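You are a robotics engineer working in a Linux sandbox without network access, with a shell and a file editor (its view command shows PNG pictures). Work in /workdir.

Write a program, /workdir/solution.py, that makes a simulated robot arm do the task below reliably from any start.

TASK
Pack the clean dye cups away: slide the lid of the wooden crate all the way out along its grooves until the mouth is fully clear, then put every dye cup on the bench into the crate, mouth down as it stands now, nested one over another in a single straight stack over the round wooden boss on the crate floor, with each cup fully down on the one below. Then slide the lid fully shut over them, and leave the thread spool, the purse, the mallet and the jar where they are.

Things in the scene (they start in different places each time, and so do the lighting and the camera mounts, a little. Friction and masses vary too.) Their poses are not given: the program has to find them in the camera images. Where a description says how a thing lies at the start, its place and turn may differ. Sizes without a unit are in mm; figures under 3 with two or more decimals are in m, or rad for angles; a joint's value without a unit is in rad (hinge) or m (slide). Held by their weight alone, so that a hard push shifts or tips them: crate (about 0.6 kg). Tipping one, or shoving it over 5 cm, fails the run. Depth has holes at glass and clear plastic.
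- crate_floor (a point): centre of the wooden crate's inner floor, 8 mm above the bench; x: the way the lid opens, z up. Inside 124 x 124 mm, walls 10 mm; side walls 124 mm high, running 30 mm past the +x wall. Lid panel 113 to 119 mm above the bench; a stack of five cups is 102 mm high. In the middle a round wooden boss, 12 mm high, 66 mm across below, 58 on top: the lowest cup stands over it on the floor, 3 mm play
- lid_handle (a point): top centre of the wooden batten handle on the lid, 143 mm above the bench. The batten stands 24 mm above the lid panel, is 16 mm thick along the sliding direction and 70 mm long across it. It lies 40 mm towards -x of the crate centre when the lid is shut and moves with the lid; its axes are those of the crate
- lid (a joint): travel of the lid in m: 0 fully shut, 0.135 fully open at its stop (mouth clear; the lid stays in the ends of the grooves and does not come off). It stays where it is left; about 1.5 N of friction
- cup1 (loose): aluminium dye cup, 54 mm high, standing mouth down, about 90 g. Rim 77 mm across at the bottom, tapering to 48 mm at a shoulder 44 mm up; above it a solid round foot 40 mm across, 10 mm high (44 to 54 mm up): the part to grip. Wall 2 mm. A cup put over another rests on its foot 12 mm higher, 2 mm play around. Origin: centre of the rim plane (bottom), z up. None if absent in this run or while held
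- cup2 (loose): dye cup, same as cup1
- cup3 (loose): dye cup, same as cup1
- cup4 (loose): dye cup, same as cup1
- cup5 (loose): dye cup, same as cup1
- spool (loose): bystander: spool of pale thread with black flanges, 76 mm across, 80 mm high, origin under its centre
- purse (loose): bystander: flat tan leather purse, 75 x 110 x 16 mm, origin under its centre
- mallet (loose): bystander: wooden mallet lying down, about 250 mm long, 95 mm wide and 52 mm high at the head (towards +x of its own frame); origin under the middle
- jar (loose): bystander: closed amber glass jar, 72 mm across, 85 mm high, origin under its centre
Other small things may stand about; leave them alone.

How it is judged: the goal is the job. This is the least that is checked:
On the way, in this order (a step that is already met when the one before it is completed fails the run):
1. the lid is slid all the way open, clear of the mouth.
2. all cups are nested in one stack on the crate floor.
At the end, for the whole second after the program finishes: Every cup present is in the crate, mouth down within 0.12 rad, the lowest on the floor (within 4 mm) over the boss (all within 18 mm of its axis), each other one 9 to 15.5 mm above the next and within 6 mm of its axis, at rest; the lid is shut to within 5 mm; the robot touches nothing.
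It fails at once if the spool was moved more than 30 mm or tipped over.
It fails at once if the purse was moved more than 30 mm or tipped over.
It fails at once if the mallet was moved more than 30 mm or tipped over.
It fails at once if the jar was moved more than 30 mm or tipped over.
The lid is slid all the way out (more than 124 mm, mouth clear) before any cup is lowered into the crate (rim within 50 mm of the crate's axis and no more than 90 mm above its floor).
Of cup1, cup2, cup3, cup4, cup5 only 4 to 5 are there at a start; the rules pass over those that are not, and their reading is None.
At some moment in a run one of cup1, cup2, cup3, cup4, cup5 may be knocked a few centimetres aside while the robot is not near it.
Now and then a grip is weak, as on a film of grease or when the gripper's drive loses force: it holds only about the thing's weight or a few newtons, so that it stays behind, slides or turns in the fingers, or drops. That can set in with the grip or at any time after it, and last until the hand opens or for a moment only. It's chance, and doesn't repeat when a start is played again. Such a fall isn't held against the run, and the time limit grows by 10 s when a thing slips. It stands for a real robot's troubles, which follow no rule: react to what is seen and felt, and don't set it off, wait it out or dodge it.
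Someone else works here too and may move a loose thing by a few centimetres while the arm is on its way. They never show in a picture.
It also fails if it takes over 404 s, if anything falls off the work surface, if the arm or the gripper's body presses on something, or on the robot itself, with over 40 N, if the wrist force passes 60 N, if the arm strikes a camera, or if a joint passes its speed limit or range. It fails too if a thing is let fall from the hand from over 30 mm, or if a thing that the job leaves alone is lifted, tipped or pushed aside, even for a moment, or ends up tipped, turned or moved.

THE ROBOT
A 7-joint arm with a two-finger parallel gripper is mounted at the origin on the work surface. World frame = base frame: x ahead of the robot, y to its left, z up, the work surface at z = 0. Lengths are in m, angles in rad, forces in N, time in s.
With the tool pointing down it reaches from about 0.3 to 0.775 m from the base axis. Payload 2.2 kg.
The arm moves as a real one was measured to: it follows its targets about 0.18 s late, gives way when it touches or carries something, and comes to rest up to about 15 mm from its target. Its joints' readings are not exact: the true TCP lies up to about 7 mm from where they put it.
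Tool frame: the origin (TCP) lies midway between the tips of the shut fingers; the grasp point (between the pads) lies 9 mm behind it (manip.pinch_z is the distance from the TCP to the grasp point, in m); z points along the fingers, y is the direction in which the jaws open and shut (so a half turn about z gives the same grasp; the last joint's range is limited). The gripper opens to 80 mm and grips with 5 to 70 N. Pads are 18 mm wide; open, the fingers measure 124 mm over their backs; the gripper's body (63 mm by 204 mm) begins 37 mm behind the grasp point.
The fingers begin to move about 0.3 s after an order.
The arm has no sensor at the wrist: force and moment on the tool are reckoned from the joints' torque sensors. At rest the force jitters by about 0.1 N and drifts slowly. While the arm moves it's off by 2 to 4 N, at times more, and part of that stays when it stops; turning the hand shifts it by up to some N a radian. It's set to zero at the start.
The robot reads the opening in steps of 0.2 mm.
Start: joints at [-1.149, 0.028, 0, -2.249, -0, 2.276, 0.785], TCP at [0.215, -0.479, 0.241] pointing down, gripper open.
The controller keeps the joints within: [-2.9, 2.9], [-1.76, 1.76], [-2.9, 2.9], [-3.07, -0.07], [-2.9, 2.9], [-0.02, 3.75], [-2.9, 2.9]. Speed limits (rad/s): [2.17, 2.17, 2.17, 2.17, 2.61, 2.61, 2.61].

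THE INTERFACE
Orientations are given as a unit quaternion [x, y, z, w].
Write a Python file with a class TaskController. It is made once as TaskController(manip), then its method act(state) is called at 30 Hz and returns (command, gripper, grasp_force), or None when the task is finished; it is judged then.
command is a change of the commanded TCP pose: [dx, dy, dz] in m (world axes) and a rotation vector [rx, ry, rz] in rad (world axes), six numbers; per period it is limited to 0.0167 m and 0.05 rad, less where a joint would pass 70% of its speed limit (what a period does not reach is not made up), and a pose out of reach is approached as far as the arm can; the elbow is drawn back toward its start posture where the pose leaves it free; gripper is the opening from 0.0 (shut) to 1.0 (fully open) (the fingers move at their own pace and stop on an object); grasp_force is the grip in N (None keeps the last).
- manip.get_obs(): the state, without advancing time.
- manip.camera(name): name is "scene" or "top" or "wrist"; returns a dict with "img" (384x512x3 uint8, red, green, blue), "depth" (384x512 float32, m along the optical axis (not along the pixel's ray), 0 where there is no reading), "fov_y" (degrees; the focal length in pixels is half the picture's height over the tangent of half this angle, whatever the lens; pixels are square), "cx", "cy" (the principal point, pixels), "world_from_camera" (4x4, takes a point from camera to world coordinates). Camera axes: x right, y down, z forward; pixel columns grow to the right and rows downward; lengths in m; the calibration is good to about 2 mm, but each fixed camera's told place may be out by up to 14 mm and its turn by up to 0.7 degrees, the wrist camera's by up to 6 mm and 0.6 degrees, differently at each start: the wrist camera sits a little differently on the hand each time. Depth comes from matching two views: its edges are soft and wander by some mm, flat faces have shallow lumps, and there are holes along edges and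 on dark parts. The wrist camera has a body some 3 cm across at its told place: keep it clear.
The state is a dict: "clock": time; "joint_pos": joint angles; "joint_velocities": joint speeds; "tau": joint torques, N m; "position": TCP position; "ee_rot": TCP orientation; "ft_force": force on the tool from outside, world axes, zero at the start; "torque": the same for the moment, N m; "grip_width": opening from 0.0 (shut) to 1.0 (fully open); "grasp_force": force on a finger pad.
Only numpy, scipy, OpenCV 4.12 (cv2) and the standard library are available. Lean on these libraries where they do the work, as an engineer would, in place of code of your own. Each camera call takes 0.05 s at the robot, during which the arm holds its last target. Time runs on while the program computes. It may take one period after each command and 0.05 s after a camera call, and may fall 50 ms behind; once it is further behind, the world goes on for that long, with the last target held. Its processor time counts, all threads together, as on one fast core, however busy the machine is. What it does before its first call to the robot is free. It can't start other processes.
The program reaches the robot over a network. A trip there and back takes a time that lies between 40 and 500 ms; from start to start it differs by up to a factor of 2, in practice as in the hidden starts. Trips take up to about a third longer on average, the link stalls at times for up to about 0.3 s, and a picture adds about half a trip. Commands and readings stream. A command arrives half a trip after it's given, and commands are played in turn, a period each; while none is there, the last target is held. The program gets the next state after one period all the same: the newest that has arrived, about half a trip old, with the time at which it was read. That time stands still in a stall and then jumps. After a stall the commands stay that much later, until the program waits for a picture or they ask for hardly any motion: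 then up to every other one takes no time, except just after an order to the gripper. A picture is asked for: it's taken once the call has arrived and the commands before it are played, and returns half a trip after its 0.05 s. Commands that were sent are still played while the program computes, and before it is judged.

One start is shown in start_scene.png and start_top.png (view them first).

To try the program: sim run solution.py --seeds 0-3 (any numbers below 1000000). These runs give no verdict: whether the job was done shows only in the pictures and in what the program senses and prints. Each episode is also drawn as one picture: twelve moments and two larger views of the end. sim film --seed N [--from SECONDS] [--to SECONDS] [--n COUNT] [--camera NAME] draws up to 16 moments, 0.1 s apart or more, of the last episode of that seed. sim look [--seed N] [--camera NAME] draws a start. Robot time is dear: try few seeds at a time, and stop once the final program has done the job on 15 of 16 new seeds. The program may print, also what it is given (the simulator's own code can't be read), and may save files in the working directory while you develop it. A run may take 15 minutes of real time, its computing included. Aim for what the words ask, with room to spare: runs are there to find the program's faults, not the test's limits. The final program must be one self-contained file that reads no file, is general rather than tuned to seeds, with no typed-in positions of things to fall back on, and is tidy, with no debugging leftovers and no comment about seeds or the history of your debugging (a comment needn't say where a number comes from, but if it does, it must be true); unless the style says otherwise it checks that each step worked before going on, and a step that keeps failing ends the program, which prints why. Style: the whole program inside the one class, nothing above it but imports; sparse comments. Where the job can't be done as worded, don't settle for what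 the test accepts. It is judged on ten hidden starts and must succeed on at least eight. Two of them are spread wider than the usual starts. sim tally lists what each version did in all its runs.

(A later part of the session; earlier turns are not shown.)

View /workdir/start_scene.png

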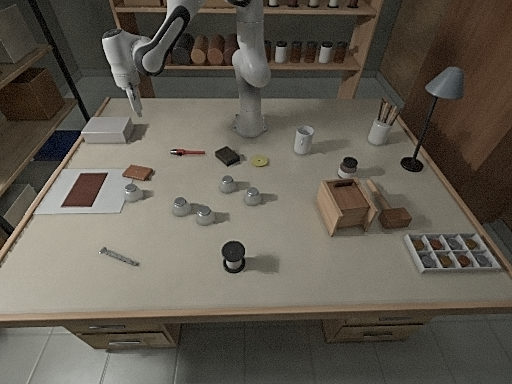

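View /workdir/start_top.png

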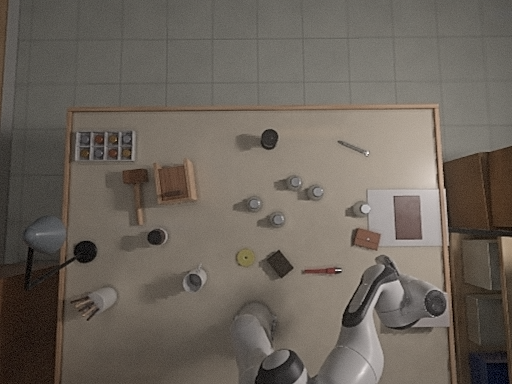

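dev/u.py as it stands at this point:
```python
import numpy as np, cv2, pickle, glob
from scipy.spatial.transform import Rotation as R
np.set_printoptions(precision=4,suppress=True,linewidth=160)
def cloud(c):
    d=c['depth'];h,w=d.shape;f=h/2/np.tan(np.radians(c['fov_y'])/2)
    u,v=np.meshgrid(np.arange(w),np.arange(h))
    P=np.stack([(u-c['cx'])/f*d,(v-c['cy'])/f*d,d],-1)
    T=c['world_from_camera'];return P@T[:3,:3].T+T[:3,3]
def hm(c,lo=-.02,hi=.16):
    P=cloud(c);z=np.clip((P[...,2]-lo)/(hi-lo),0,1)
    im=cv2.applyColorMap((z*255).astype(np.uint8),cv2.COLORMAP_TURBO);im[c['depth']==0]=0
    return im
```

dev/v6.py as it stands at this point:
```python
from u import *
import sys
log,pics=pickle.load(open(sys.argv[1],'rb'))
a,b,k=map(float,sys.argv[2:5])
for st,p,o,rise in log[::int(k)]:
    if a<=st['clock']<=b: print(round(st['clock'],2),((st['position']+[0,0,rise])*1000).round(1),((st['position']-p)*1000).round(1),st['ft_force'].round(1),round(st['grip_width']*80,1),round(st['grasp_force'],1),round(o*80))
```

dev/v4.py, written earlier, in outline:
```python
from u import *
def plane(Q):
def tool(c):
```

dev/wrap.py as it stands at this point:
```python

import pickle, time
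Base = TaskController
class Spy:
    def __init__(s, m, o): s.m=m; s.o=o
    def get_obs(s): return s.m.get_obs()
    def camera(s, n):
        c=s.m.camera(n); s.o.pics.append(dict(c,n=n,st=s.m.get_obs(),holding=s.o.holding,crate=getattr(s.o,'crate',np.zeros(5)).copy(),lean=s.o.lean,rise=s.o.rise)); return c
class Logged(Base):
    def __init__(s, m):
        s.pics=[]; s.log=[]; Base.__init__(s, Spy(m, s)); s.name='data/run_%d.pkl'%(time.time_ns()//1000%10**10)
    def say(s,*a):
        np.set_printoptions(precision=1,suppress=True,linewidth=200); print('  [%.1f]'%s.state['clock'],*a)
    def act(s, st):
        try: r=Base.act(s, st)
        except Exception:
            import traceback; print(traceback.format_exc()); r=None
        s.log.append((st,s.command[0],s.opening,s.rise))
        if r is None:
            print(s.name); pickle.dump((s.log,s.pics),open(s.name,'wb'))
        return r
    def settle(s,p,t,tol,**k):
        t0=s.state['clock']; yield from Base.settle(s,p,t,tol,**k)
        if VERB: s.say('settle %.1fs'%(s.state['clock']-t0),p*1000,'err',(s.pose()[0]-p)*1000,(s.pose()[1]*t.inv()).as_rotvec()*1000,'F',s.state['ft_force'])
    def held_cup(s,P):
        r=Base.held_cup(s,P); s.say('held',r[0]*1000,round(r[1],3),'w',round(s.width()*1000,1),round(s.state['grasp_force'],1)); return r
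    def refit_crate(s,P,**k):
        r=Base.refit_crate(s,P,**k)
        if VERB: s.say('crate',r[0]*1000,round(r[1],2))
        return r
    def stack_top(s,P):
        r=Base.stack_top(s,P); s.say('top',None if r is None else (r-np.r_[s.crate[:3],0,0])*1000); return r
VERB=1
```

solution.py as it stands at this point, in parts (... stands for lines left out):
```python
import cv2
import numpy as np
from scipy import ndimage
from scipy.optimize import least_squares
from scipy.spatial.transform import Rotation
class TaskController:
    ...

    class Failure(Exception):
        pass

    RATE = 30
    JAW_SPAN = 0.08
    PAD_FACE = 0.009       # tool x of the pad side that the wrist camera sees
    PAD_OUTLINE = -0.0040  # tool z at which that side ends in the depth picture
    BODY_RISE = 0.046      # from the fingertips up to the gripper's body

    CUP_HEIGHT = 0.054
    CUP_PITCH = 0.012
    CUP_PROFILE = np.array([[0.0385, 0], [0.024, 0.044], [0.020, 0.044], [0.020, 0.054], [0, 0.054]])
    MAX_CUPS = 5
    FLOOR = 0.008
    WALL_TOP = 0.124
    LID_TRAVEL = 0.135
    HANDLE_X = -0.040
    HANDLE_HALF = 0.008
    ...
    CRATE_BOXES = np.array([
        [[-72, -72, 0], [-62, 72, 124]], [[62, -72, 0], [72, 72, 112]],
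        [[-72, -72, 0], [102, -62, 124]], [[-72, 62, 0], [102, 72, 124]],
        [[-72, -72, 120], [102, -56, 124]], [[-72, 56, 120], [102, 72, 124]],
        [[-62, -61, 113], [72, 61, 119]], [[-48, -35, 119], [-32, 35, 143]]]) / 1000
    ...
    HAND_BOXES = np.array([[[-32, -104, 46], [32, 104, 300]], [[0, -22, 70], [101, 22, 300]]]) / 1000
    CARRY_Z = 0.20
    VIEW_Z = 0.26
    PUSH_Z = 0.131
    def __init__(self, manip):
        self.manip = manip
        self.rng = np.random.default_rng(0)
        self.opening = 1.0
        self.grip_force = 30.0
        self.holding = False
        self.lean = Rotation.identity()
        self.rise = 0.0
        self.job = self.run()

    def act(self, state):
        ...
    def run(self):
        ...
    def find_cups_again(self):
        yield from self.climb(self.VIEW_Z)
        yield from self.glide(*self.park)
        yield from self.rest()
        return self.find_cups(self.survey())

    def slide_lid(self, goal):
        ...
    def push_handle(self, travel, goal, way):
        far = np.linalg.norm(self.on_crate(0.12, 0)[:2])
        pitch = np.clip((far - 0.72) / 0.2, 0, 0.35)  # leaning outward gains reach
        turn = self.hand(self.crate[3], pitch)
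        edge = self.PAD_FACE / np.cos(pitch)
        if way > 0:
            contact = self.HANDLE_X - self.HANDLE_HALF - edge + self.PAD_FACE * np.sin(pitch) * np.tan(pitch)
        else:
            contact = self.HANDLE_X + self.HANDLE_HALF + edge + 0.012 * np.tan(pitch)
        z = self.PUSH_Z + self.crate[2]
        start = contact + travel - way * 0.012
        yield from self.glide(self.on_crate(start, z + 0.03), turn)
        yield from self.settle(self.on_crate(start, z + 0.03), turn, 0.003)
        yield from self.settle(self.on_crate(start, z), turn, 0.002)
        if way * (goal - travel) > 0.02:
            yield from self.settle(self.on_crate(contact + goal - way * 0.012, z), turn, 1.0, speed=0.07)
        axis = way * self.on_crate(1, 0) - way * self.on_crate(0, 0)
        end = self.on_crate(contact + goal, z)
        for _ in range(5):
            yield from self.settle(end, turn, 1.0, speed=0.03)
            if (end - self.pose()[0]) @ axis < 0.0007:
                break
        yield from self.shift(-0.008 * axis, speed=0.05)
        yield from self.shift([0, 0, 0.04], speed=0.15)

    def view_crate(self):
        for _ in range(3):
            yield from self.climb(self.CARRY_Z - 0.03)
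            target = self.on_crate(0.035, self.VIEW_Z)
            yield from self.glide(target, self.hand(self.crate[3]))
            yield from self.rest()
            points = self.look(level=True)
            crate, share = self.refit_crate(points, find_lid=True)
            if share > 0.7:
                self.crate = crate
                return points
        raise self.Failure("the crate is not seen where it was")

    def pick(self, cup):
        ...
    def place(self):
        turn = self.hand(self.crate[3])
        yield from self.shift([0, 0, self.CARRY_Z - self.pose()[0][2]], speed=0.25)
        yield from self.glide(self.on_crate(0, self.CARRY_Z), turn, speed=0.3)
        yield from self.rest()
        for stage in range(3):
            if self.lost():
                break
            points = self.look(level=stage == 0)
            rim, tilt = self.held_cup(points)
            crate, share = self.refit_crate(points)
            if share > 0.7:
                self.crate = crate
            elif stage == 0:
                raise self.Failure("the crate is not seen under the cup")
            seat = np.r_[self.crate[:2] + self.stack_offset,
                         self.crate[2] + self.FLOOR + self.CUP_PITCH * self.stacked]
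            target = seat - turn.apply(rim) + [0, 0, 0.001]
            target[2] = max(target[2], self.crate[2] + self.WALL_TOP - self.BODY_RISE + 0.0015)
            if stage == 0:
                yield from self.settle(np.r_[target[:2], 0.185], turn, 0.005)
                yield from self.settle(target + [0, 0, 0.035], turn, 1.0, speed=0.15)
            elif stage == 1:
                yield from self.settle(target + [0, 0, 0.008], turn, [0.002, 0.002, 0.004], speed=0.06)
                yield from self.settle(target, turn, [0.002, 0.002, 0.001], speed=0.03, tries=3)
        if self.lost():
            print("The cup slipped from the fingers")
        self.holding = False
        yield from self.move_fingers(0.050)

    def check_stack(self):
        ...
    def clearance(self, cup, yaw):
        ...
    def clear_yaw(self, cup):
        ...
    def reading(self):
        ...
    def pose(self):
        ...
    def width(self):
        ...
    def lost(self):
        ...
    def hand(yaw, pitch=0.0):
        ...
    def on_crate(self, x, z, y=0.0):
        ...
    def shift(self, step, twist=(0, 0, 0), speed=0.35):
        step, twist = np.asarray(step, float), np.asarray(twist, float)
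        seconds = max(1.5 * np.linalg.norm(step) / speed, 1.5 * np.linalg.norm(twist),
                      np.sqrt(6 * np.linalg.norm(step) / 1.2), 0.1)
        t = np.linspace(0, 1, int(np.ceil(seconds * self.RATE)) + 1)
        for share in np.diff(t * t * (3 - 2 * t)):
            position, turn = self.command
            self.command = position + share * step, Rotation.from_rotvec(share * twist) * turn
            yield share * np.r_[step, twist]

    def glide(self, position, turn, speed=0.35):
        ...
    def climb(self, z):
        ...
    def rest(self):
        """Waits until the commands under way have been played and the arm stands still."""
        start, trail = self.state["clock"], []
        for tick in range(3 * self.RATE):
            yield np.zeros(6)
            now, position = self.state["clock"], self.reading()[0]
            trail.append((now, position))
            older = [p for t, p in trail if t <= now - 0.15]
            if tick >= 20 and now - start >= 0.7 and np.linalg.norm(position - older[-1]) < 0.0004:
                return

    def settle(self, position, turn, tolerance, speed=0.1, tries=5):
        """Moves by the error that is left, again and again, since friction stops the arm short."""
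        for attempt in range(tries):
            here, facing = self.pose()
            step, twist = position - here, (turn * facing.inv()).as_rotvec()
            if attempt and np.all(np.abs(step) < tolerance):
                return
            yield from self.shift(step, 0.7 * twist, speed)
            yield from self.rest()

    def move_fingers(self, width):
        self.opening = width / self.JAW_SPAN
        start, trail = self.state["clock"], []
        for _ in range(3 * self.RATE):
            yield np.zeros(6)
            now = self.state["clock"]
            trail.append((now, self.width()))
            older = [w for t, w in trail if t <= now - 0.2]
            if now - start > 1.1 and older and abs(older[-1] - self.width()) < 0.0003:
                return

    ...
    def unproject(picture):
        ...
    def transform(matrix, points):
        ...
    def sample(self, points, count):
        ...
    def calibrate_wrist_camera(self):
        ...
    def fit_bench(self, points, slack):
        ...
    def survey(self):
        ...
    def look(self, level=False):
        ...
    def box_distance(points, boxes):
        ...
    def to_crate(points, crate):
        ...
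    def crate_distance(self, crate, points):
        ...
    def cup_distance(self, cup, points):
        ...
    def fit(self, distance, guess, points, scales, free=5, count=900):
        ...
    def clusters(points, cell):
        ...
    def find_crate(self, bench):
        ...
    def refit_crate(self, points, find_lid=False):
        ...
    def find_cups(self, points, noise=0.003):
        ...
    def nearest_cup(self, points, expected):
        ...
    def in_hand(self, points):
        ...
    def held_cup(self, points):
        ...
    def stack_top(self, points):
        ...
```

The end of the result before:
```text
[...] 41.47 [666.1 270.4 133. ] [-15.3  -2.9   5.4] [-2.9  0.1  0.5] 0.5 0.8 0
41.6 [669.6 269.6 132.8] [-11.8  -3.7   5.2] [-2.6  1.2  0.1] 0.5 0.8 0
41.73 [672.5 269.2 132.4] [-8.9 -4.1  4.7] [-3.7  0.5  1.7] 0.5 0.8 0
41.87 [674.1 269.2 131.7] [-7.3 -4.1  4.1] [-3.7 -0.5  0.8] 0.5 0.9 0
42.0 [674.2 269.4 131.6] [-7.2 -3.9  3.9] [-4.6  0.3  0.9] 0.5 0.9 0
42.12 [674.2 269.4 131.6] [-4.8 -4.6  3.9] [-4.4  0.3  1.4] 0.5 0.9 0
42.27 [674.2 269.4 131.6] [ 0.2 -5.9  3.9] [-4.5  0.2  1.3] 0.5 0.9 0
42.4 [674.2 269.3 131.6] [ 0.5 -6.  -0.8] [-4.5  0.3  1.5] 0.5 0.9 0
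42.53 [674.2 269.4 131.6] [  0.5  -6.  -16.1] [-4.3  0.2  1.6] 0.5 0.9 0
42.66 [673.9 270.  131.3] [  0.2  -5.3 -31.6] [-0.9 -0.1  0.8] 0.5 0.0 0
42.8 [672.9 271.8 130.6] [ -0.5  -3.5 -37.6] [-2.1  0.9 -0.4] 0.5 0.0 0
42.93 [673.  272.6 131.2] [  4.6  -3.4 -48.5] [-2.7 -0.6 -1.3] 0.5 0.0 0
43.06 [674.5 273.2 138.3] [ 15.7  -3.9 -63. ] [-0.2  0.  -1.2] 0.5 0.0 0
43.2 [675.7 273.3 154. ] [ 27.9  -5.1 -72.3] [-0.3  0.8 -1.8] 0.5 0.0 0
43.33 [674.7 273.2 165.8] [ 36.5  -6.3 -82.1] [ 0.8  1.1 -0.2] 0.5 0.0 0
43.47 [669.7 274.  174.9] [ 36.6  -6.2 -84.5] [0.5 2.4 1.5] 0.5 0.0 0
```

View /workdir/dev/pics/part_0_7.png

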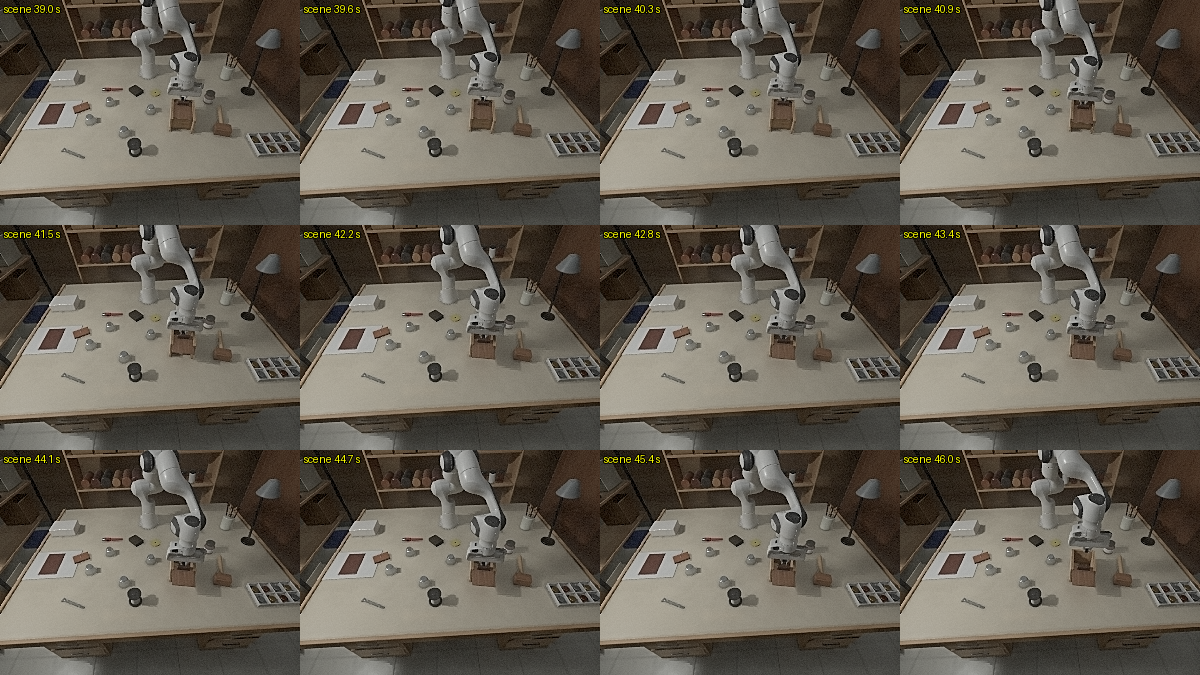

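```bash
cd /workdir; python3 - <<'E'
s=open('solution.py').read()
def rep(a,b):
    global s
    assert a in s,a
    s=s.replace(a,b)
rep("PAD_OUTLINE = -0.0040","PAD_OUTLINE = -0.0042")
rep("""        for attempt in range(tries):
            here""","""        yield from self.rest()
        for attempt in range(tries):
            here""")
rep("""        start, trail = self.state["clock"], []
        for tick in range(3 * self.RATE):
            yield""","""        start, trail = self.state["clock"], []
        for tick in range(3 * self.RATE if self.moving else 0):
            yield""")
rep("""older[-1]) < 0.0004:
                return
""","""older[-1]) < 0.0004:
                break
        self.moving = False
""")
rep("""        for share in np.diff(""","""        self.moving = True
        for share in np.diff(""")
rep("""        self.holding = False
        self.lean""","""        self.holding = False
        self.moving = False
        self.lean""")
rep("""            if attempt and np.all(np.abs(step) < tolerance):
                return""","""            if np.all(np.abs(step) < tolerance):
                return""")
rep("turn, 1.0, speed=0.07)","turn, speed=0.06, tries=1)")
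rep("turn, 1.0, speed=0.03)","turn, speed=0.03, tries=1)")
rep("turn, 1.0, speed=0.15)","turn, speed=0.15, tries=1)")
rep("turn, tolerance, speed","turn, tolerance=0.0, speed")
rep("yield from self.shift(-0.008 * axis, speed=0.05)","yield from self.shift(-0.028 * axis, speed=0.1)")
rep("z + 0.03), turn, 0.003)","z + 0.03), turn, 0.005)")
rep("z), turn, 0.002)","z), turn, [0.006, 0.006, 0.002])")
rep("start = contact + travel - way * 0.012","start = contact + travel - way * 0.016")
open('solution.py','w').write(s)
w=open('dev/wrap.py').read().replace("s,p,t,tol,**k","s,p,t,tol=0.,**k",1)
open('dev/wrap.py','w').write(w)
E
cat > mk.sh <<'E'
cat solution.py dev/wrap.py > dev/r.py; echo "VERB=${V:-1}" >> dev/r.py
if [ -n "$1" ]; then cat $1 >> dev/r.py; else echo "TaskController=Logged" >> dev/r.py; fi
E
sh mk.sh; sim run dev/r.py --seeds 7
```

```text
seed 7: ran (153.83 s, 2.12 s of it while the program computed)
  peaks (forces smoothed over 0.04 s; joint_speed as a share of its limit): {'wrist_N': 2.51, 'joint_speed': 0.31}; upsets: ['cup3 knocked at 47.4 s']
  printed:
    Found the crate and 4 cups
      [6.9] crate [ 570.6  178.9    0.2 -185.3   -0.9] 0.96
    Lid at -0.9 mm
      [10.0] settle 2.2s [497.9 192.5 161.2] err [ 0.1 -0.6 -0.1] [-9.2  2.7  7.8] F [-2.1  1.3  1. ]
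      [12.3] settle 2.3s [497.9 192.5 131.2] err [-4.7 -1.6  1.3] [-0.4 -2.9 -3.5] F [ 0.3 -0.3 -0.3]
      [16.7] settle 4.4s [635.4 166.7 131.2] err [-5.6  2.   0. ] [ -6.7 -12.5 -32.1] F [-4.6  0.6  0.5]
      [18.4] settle 1.7s [647.2 164.5 131.2] err [0.2 0.2 0.2] [ -5.4  -4.2 -11.6] F [-5.7  0.5  2.2]
      [21.6] crate [ 571.5  181.7    0.2 -199.   134.3] 1.0
    Lid at 134.3 mm
      [27.6] settle 2.6s [515.9  12.5  72.7] err [-4.8  0.3  2.5] [ 1.  -3.9 -5.4] F [ 0.4 -1.2 -0.9]
      [29.7] settle 1.5s [516.4  13.9  54.1] err [-0.9  0.4  2. ] [ 4.2 -0.7 -4.2] F [-0.8 -0.2  0.4]
      [30.9] settle 1.2s [516.4  13.9  49.1] err [-0.6  0.5  0.5] [ 5.2  1.  -4.6] F [-1.   0.8  0.1]
      [36.2] held [ 1.  -0.2 49.4] 0.012 w 38.6 30.0
      [36.2] crate [ 571.5  183.3    0.2 -198.8  134.3] 1.0
      [37.6] settle 1.4s [570.5 183.3 185. ] err [-1.2 -0.9  0.5] [-4.2  9.5 -7.3] F [-1.8  1.9 -0.8]
      [39.1] settle 1.5s [570.5 183.3 114.7] err [ 3.8  1.1 -2.2] [-3.8 10.2 -0.7] F [-1.4  2.7 -1. ]
      [39.6] held [ 1.1 -0.1 49.4] 0.008 w 38.6 30.0
      [39.6] crate [ 571.1  183.9   -2.1 -196.   134.3] 1.0
      [42.1] settle 2.5s [570.  184.   85.4] err [ 1.4 -0.1 -0.2] [-6.2 -1.3  4.6] F [-2.   0.4 -2.4]
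      [44.3] settle 2.2s [570.  184.   77.4] err [-1.1 -0.3  0.6] [-0.3 -0.4  0. ] F [-2.7  2.4  0.5]
      [44.9] held [ 1.1 -0.1 49.4] 0.007 w 38.6 30.0
      [44.9] crate [ 571.1  183.9   -2.1 -196.   134.3] 0.0
      [48.2] crate [ 571.5  183.3    0.1 -198.1  134.3] 0.99
      [48.2] top [-2.1 -0.3  8.6 -5.   3.1]
    1 stacked
      [53.4] settle 1.8s [ 645.9 -188.3   72.6] err [-0.3  1.3  0.3] [  9.2   7.1 -14.6] F [-4.7  2.8  0.4]
      [55.5] settle 1.5s [ 646.4 -187.8   54.1] err [-1.2  0.3  1.6] [ 4.3  5.8 -2.6] F [-1.3  2.3 -0.1]
      [56.6] settle 1.1s [ 646.4 -187.8   49.1] err [-0.9  0.2  0.5] [2.  3.3 2.4] F [-2.7  2.3  0.3]
      [62.3] held [ 0.9 -0.4 49.4] 0.015 w 38.6 30.0
      [62.3] crate [ 571.5  183.1    0.1 -198.6  134.3] 1.0
      [63.5] settle 1.2s [569.  182.7 185. ] err [ 2.3  0.1 -0.8] [-5.8 11.4  6.7] F [-0.5  0.2  1.6]
      [64.9] settle 1.5s [569.  182.7 114.6] err [-5.2 -2.1  2.4] [-3.1  0.3  2.8] F [-2.6  1.6 -1.8]
      [65.5] held [ 1.  -0.1 49.5] 0.014 w 38.6 30.0
      [65.5] crate [ 570.6  184.3   -0.8 -196.4  134.3] 1.0
      [69.2] settle 3.7s [568.1 184.2  86.7] err [ 0.4  0.1 -0.2] [-1.6 -4.2 -2.3] F [-1.8  0.  -1.7]
      [70.4] settle 1.2s [568.1 184.2  78.7] err [-0.5  0.2 -0.1] [-1.7  2.5 -4.4] F [-2.4  1.4 -0. ]
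      [71.0] held [ 1.   0.  49.5] 0.011 w 38.6 30.0
      [71.0] crate [ 570.6  184.3   -0.8 -196.4  134.3] 0.0
      [74.2] crate [ 571.6  183.3    0.1 -199.6  134.3] 1.0
      [74.2] top [-2.8 -0.6 20.4 -8.2  7. ]
    2 stacked
      [80.1] settle 1.8s [ 363.8 -308.1   72.7] err [ 1.3 -0.7 -1.6] [ 3.3 -0.8 -5.4] F [0.1 3.1 0.6]
      [81.9] settle 1.3s [ 364.7 -307.5   51.7] err [-0.2  1.2  2.1] [ 7.9 -4.7 -5.4] F [-1.3  1.3  2. ]
      [83.9] settle 2.0s [ 364.7 -307.5   46.7] err [-0.7 -0.8  0.6] [ 2.2 -1.8 18.5] F [-3.1 -0.4  3.2]
      [90.4] held [ 0.4 -0.3 46.8] 0.013 w 38.8 30.0
      [90.4] crate [ 571.6  183.2    0.  -201.8  134.3] 0.99
      [91.6] settle 1.2s [569.1 182.6 185. ] err [-1.1 -1.2  1.3] [-16.   17.2   1.8] F [-1.5  2.7 -0. ]
      [93.1] settle 1.6s [569.1 182.6 114.8] err [ 5.5  3.  -2. ] [-1.4  8.3 -7.8] F [-3.3  0.8  1.6]
      [93.7] held [ 0.9  0.  47. ] 0.004 w 38.8 30.0
      [93.7] crate [ 571.3  183.9   -2.  -195.6  134.3] 1.0
      [95.2] settle 1.5s [568.5 183.7  85.9] err [1.1 0.8 3.2] [ -0.6   1.7 -13.3] F [-1.7  1.1 -0.3]
      [98.1] settle 2.9s [568.5 183.7  77.9] err [0.2 0.2 1.3] [ 0.6 -1.  -0.4] F [0.1 2.9 2. ]
      [98.7] held [ 0.5 -0.1 46.9] 0.006 w 38.8 30.0
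      [98.7] crate [ 571.3  183.9   -2.  -195.6  134.3] 0.0
      [102.0] crate [ 571.6  183.4    0.1 -199.5  134.3] 1.0
      [102.0] top [-2.6 -0.7 32.5 -4.2 10. ]
    3 stacked
      [108.2] settle 1.8s [ 528.8 -419.7   72.5] err [-0.9  0.2  0.2] [ 9.   5.1 -2.4] F [-3.6  3.  -1.3]
      [110.3] settle 1.5s [ 529.7 -419.3   51.6] err [-1.3  0.5  2.1] [ 6.   3.2 12.7] F [-2.9  1.3  0.3]
      [111.4] settle 1.1s [ 529.7 -419.3   46.6] err [-0.9  0.5  0.5] [ 4.   2.  12.9] F [-2.6 -0.1  1.5]
      [118.2] held [ 0.9 -0.2 47. ] 0.014 w 38.8 30.0
      [118.2] crate [ 571.8  183.2    0.1 -200.2  134.3] 0.99
      [119.4] settle 1.2s [569.  182.7 185. ] err [-0.6 -1.9  0.3] [-18.8  18.1   8.4] F [-2.8  1.6 -0.2]
      [120.8] settle 1.5s [569.  182.7 127.2] err [ 6.1  2.3 -2. ] [-5.7  7.4  1.9] F [-1.9  0.6 -2.8]
      [121.4] held [ 1.2  0.2 47. ] 0.013 w 38.8 30.0
      [121.4] crate [ 570.8  183.9   -0.  -197.4  134.3] 1.0
      [123.0] settle 1.5s [567.9 183.8 100. ] err [1.1 0.6 3.5] [-1.3  1.6 -4.3] F [-1.6  0.5  0.9]
      [124.2] settle 1.3s [567.9 183.8  92. ] err [-0.3  0.3  0.8] [-0.6  0.2 -7.9] F [-1.5  2.6 -1.4]
      [124.8] held [ 1.1  0.1 47. ] 0.01 w 38.8 30.0
      [124.8] crate [ 553.7  187.7   -0.  -197.   134.3] 1.0
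      [128.1] crate [ 571.6  183.4    0.1 -198.9  134.3] 0.99
      [128.1] top [-3.4 -0.4 44.4 -5.8  5.7]
    4 stacked
      [139.3] crate [ 571.6  182.4    0.2 -202.6  134.8] 0.99
    Lid at 134.8 mm
      [141.3] settle 1.1s [696.8 156.7 161.2] err [-4.  -1.8  0.3] [-15.1  -5.1 -20.7] F [-2.9  2.3 -1. ]
      [142.8] settle 1.5s [696.8 156.7 131.2] err [-1.8 -0.6  1.1] [-6.7  9.3 -6.1] F [-2.9  2.5 -1.9]
      [147.0] settle 4.2s [560.9 184.6 131.2] err [16.2  4.  -4.5] [ 5.   0.4 37.2] F [-1.2  1.8 -0.4]
      [149.2] settle 2.2s [549.1 187.  131.2] err [ 0.1  0.1 -0.3] [ 1.   1.2 11.4] F [-0.6  2.5  0.4]
      [152.1] crate [ 571.3  182.3    0.2 -201.8    0.6] 1.0
    Lid at 0.6 mm
    Done: 4 cups packed
    data/run_6610033061.pkl
seed 7 drawn, picture: /workdir/pics/film_20_7.png
1 run
```

View /workdir/pics/film_20_7.png

```bash
cd /workdir/dev; cat > v7.py <<'E'
from u import *
import sys
log,pics=pickle.load(open(sys.argv[1],'rb'))
a,b=map(float,sys.argv[2:4])
ims=[]
for c in pics:
    if a<=c['st']['clock']<=b:
        im=c['img'][...,::-1].copy();cv2.putText(im,'%.1f'%c['st']['clock'],(5,20),0,.7,(0,255,255),2);ims.append(im)
ims=ims[:12]
while len(ims)%4: ims.append(ims[0]*0)
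cv2.imwrite('a.png',np.vstack([np.hstack(ims[i:i+4]) for i in range(0,len(ims),4)]))
E
python3 v7.py ../data/run_6610033061.pkl 20 66;  python3 v6.py ../data/run_6610033061.pkl 142.8 149.5 6
```

View /workdir/dev/a.png

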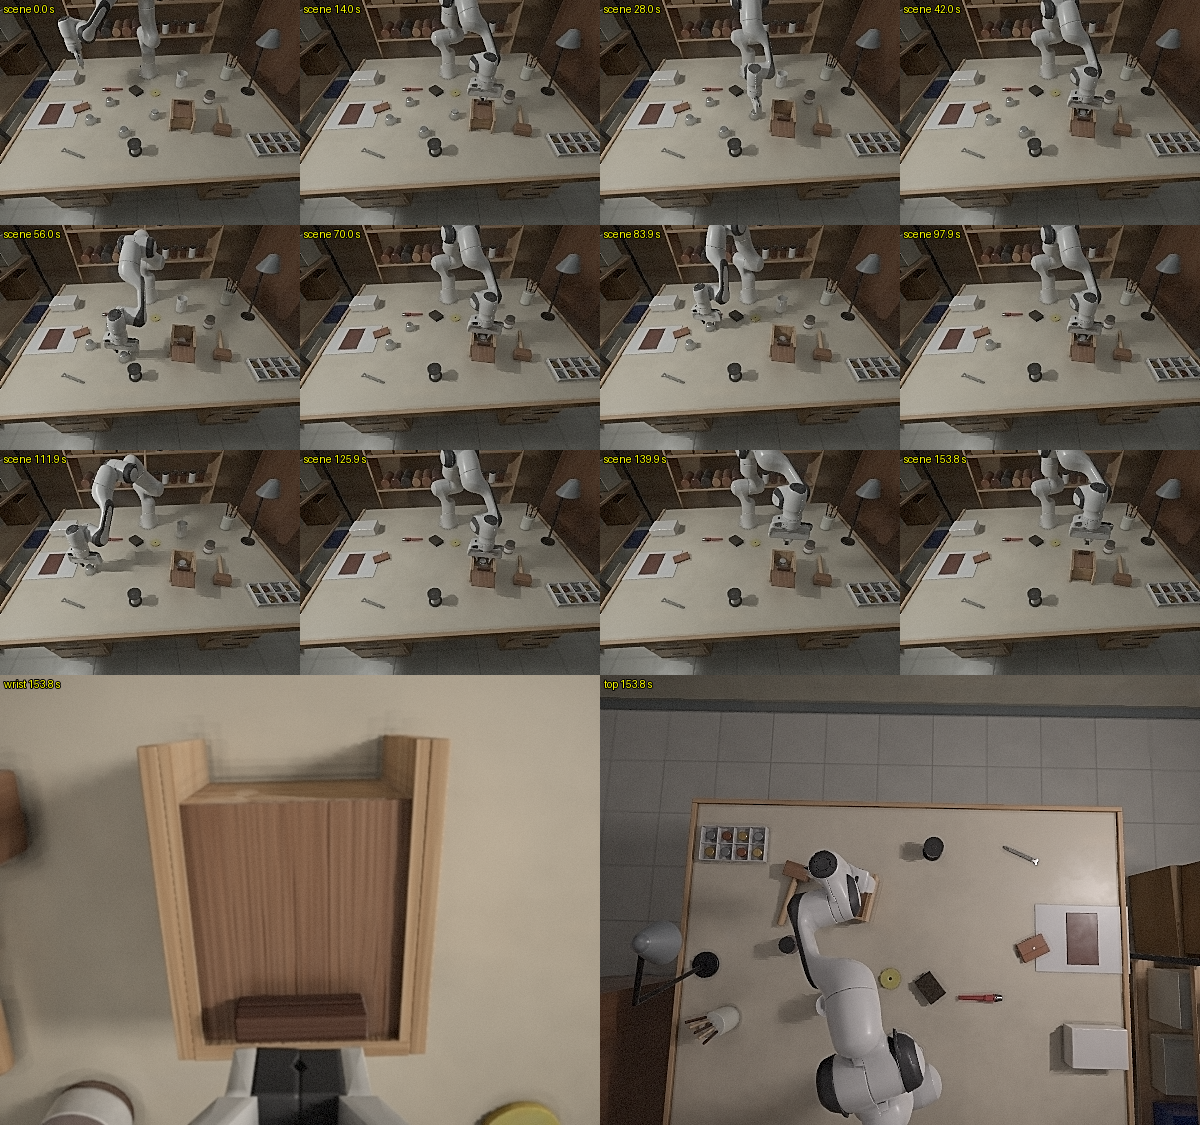

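```text
142.86 [695.  156.1 132.3] [-5.6 -2.4  1.4] [-2.7  2.3 -1.8] 0.5 0.0 0
143.06 [695.  156.  132.2] [-3.4 -2.9  1.3] [-2.5  2.2 -1.8] 0.5 0.0 0
143.26 [695.  156.  132.2] [ 1.  -3.9  1.3] [-2.6  2.2 -1.6] 0.5 0.0 0
143.46 [694.9 156.2 132.1] [ 7.4 -5.1  1.4] [-2.6  2.3 -1.8] 0.5 0.0 0
143.66 [694.7 157.3 132.1] [15.2 -5.7  1.4] [-4.4  0.7 -0. ] 0.5 0.0 0
143.86 [694.2 159.6 132.1] [24.3 -5.5  1.5] [-3.6 -0.1 -0.1] 0.5 0.0 0
144.06 [692.3 162.4 129.6] [32.9 -4.8 -0.9] [-2.5  0.2 -0.7] 0.5 0.0 0
144.26 [686.4 164.9 126.9] [38.2 -4.7 -3.5] [-2.   0.1  0.4] 0.5 0.0 0
144.46 [679.  166.9 126.8] [42.4 -5.2 -3.5] [-0.   0.5  0. ] 0.5 0.9 0
144.66 [670.4 168.9 126.8] [45.5 -5.7 -3.5] [-0.4  2.8 -1.9] 0.5 0.9 0
144.86 [659.6 171.3 126.7] [46.2 -5.7 -3.5] [-0.8  0.7 -0.2] 0.5 0.9 0
145.06 [648.2 173.9 126.6] [45.7 -5.5 -3.4] [-2.3  0.9 -0.3] 0.5 0.9 0
145.25 [637.1 176.4 126.5] [44.6 -5.1 -3.5] [-0.5  1.3 -1. ] 0.5 0.9 0
145.46 [625.2 179.1 126.5] [41.5 -4.3 -3.4] [-1.2  1.3 -0.4] 0.5 0.9 0
145.65 [614.6 181.4 126.4] [38.3 -3.6 -3.4] [-0.  -0.6 -1.3] 0.5 0.9 0
145.86 [604.1 183.7 126.4] [33.2 -2.4 -3.4] [ 0.4  3.1 -1.2] 0.5 0.9 0
146.06 [595.1 185.7 126.3] [27.6 -1.2 -3.5] [ 1.6  2.  -0.1] 0.5 0.9 0
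146.26 [587.7 187.3 126.3] [21.1  0.3 -3.5] [ 0.3  1.1 -0.5] 0.5 0.8 0
146.46 [582.  188.5 126.3] [15.4  1.5 -3.5] [ 1.2  2.  -0.5] 0.5 0.8 0
146.65 [578.5 189.1 126.3] [11.9  2.1 -3.4] [ 1.4  1.7 -0.3] 0.5 0.8 0
146.85 [577.2 188.8 126.6] [10.6  1.8 -3.2] [-0.   1.9 -0.1] 0.5 0.7 0
147.06 [577.  188.6 126.7] [10.8  1.6 -3.1] [-0.9  1.8 -0.5] 0.5 0.7 0
147.26 [577.  188.6 126.7] [13.6  1.8 -3.6] [-1.   1.5 -0.5] 0.5 0.7 0
147.46 [577.  188.6 126.7] [18.2  2.  -4.3] [-1.2  1.7 -0.5] 0.5 0.7 0
147.66 [576.5 188.7 126.7] [23.3  2.5 -5.2] [-1.5  2.1 -1.8] 0.5 0.8 0
147.86 [574.  188.7 126.9] [26.6  2.8 -6. ] [ 1.7  2.3 -0.4] 0.5 0.8 0
148.06 [569.6 188.6 127.4] [27.1  2.9 -6.3] [ 1.8  2.2 -0.3] 0.5 0.8 0
148.26 [564.2 188.3 128.2] [24.8  2.9 -6. ] [-0.6  1.8 -1.6] 0.5 0.8 0
148.46 [558.5 188.1 129. ] [19.8  2.7 -5.2] [ 0.4  1.7 -0.4] 0.5 0.8 0
148.66 [553.6 187.8 129.8] [14.9  2.4 -4.4] [-0.6  2.6  0.4] 0.5 0.8 0
148.86 [550.3 187.5 130.5] [11.6  2.1 -3.8] [-0.6  1.3  0.1] 0.5 0.8 0
149.06 [549.3 187.2 130.8] [10.6  1.8 -3.5] [-0.8  2.4  0.7] 0.5 0.7 0
149.26 [549.2 187.2 130.8] [ 4.3  3.  -3.5] [-0.3  2.6  0.3] 0.5 0.7 0
149.46 [549.2 187.2 130.8] [-13.2   6.6  -3.4] [-0.4  2.5  0.5] 0.5 0.7 0
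```

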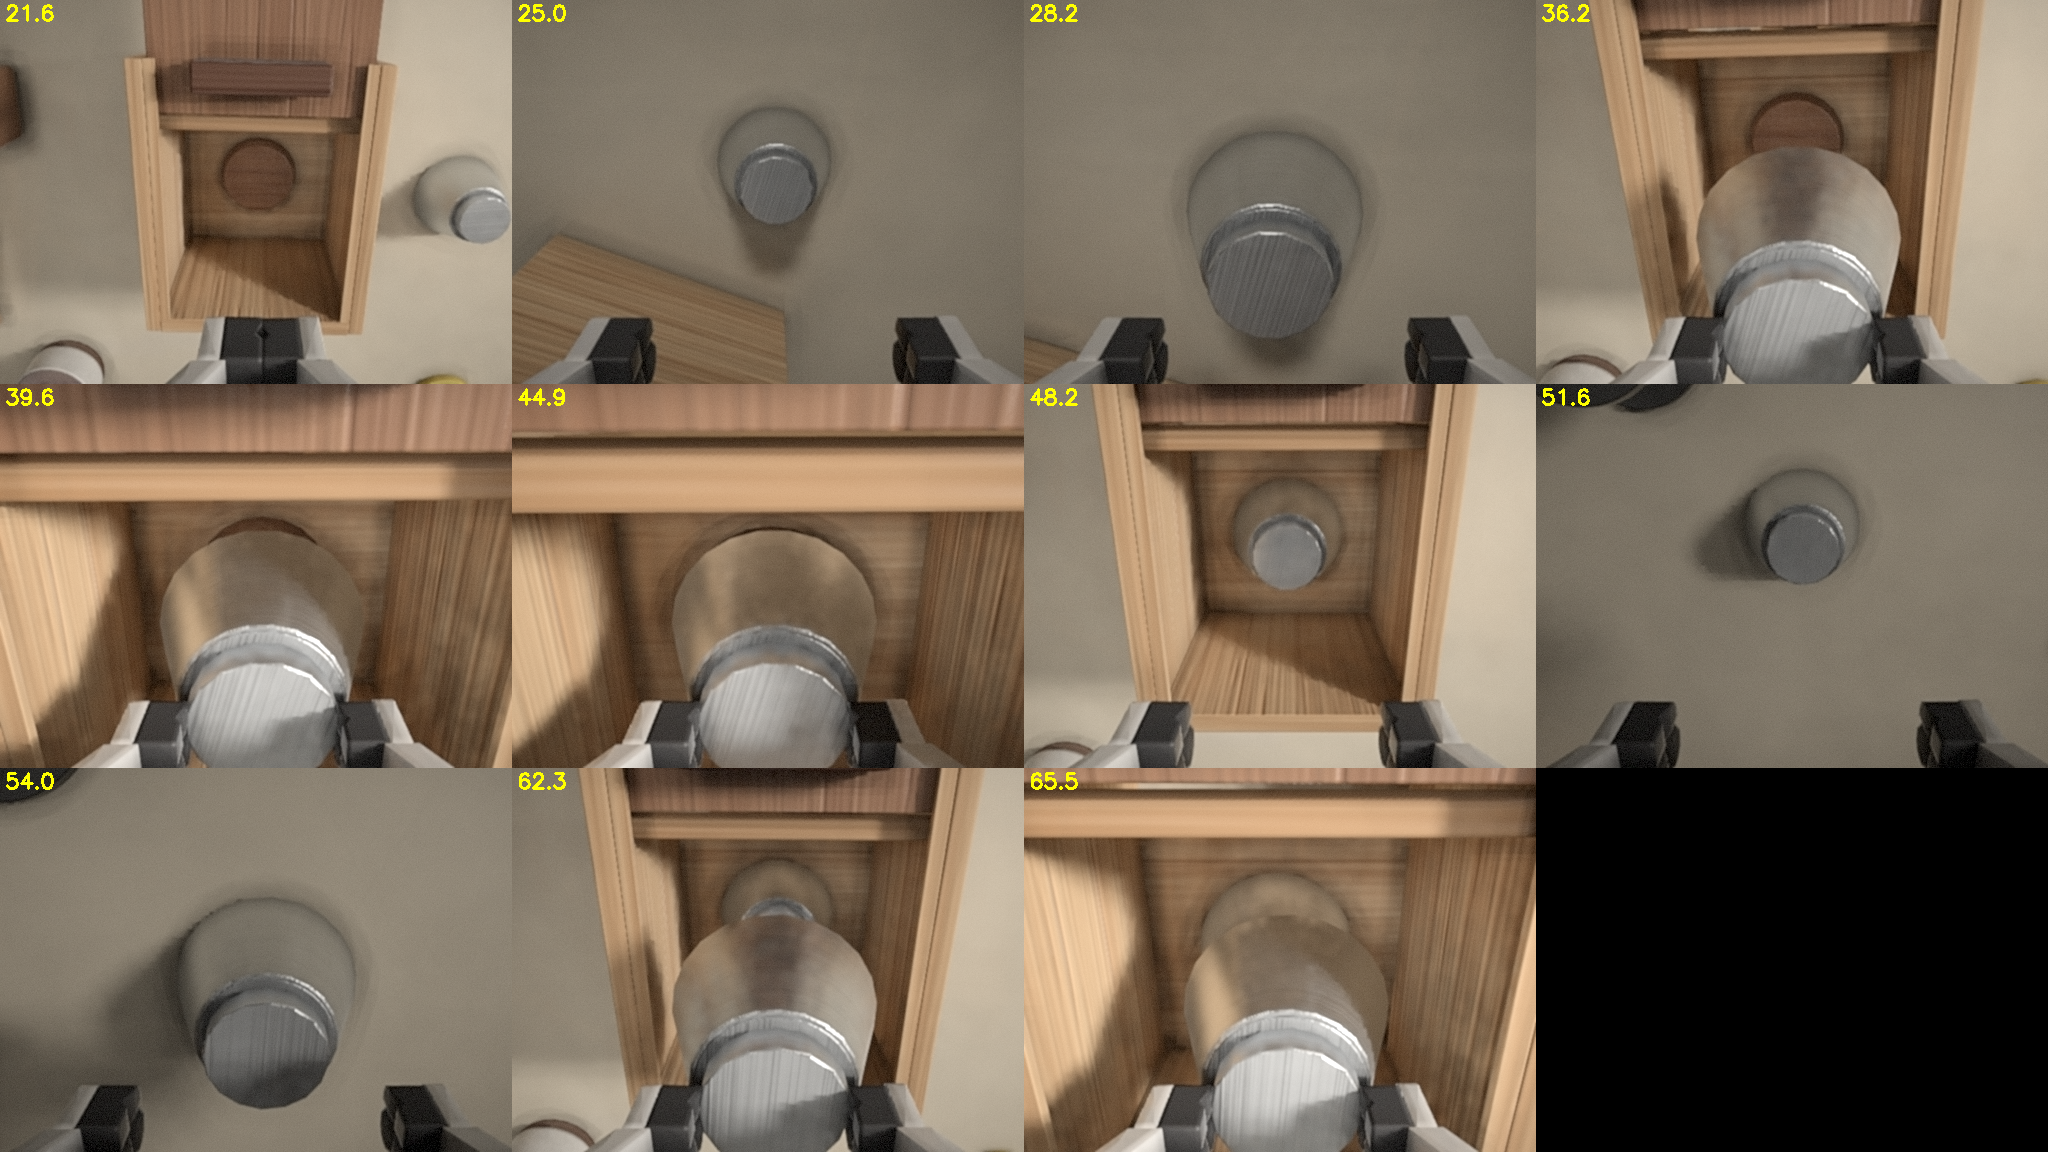

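```bash
cd /workdir/dev; cat > off2.py <<'E'
import sys,time;sys.path.insert(0,'..')
from u import *
from v4 import scat
from solution import TaskController as T
class M:
    def camera(s,n): return s.c
    def get_obs(s): return s.c['st']
def load(f):
    log,pics=pickle.load(open(f,'rb'));m=M();m.c=pics[0];t=T(m);t.state=log[0][0];t.calibrate_wrist_camera();return t,m,pics
def at(t,m,c,level=True):
    m.c=c;t.crate=c['crate'].copy();t.lean=c['lean'];t.rise=c['rise'];t.holding=c['holding'];return t.look(level)
if __name__=='__main__':
    t,m,pics=load('../data/run_6610033061.pkl');ims=[]
    for c in (pics[2],pics[3]):
        P=at(t,m,c);print(t.crate)
        for i in range(5): cr,sh=t.refit_crate(P,True);print(cr,sh)
        L=t.to_crate(P,cr);d=t.crate_distance(cr,P)
        col=cv2.applyColorMap(((d/.006+.5)*255).clip(0,255).astype('u1')[:,None],cv2.COLORMAP_TURBO)[:,0]
        k=L[:,2]>.09;k2=abs(L[:,1])<.03;k3=abs(L[:,0])<.05
        ims.append(np.hstack([scat(L[k,:2],[0.02,0],3200,700,col[k]),scat(L[k2][:,[0,2]],[0.02,.07],3200,700,col[k2]),scat(L[k3][:,[1,2]],[0,.07],3200,700,col[k3])]))
    cv2.imwrite('a.png',cv2.dilate(np.vstack(ims),np.ones((2,2))))
E
python3 off2.py
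```

View /workdir/dev/a.png

```text
[ 0.5511  0.1818  0.     -0.1749  0.0116]
[ 0.5639  0.1802  0.0002 -0.1862  0.0058] 0.9965
[ 0.564   0.1803  0.0002 -0.1871  0.0059] 0.9985
[ 0.5639  0.1802  0.0003 -0.1832  0.0059] 0.9965
[ 0.5638  0.1802  0.0002 -0.1841  0.006 ] 0.9975
[ 0.5639  0.1802  0.0002 -0.1857  0.0059] 0.998
[ 0.5706  0.1789  0.0002 -0.1853 -0.0009]
[ 0.5715  0.1819  0.0001 -0.201   0.1344] 0.9985
[ 0.5714  0.1818  0.0002 -0.2014  0.1343] 0.9955
[ 0.5715  0.1823  0.0001 -0.2001  0.1345] 0.997
[ 0.5715  0.182   0.0002 -0.2014  0.134 ] 0.9975
[ 0.5715  0.1821  0.0001 -0.2022  0.1343] 0.9965
```

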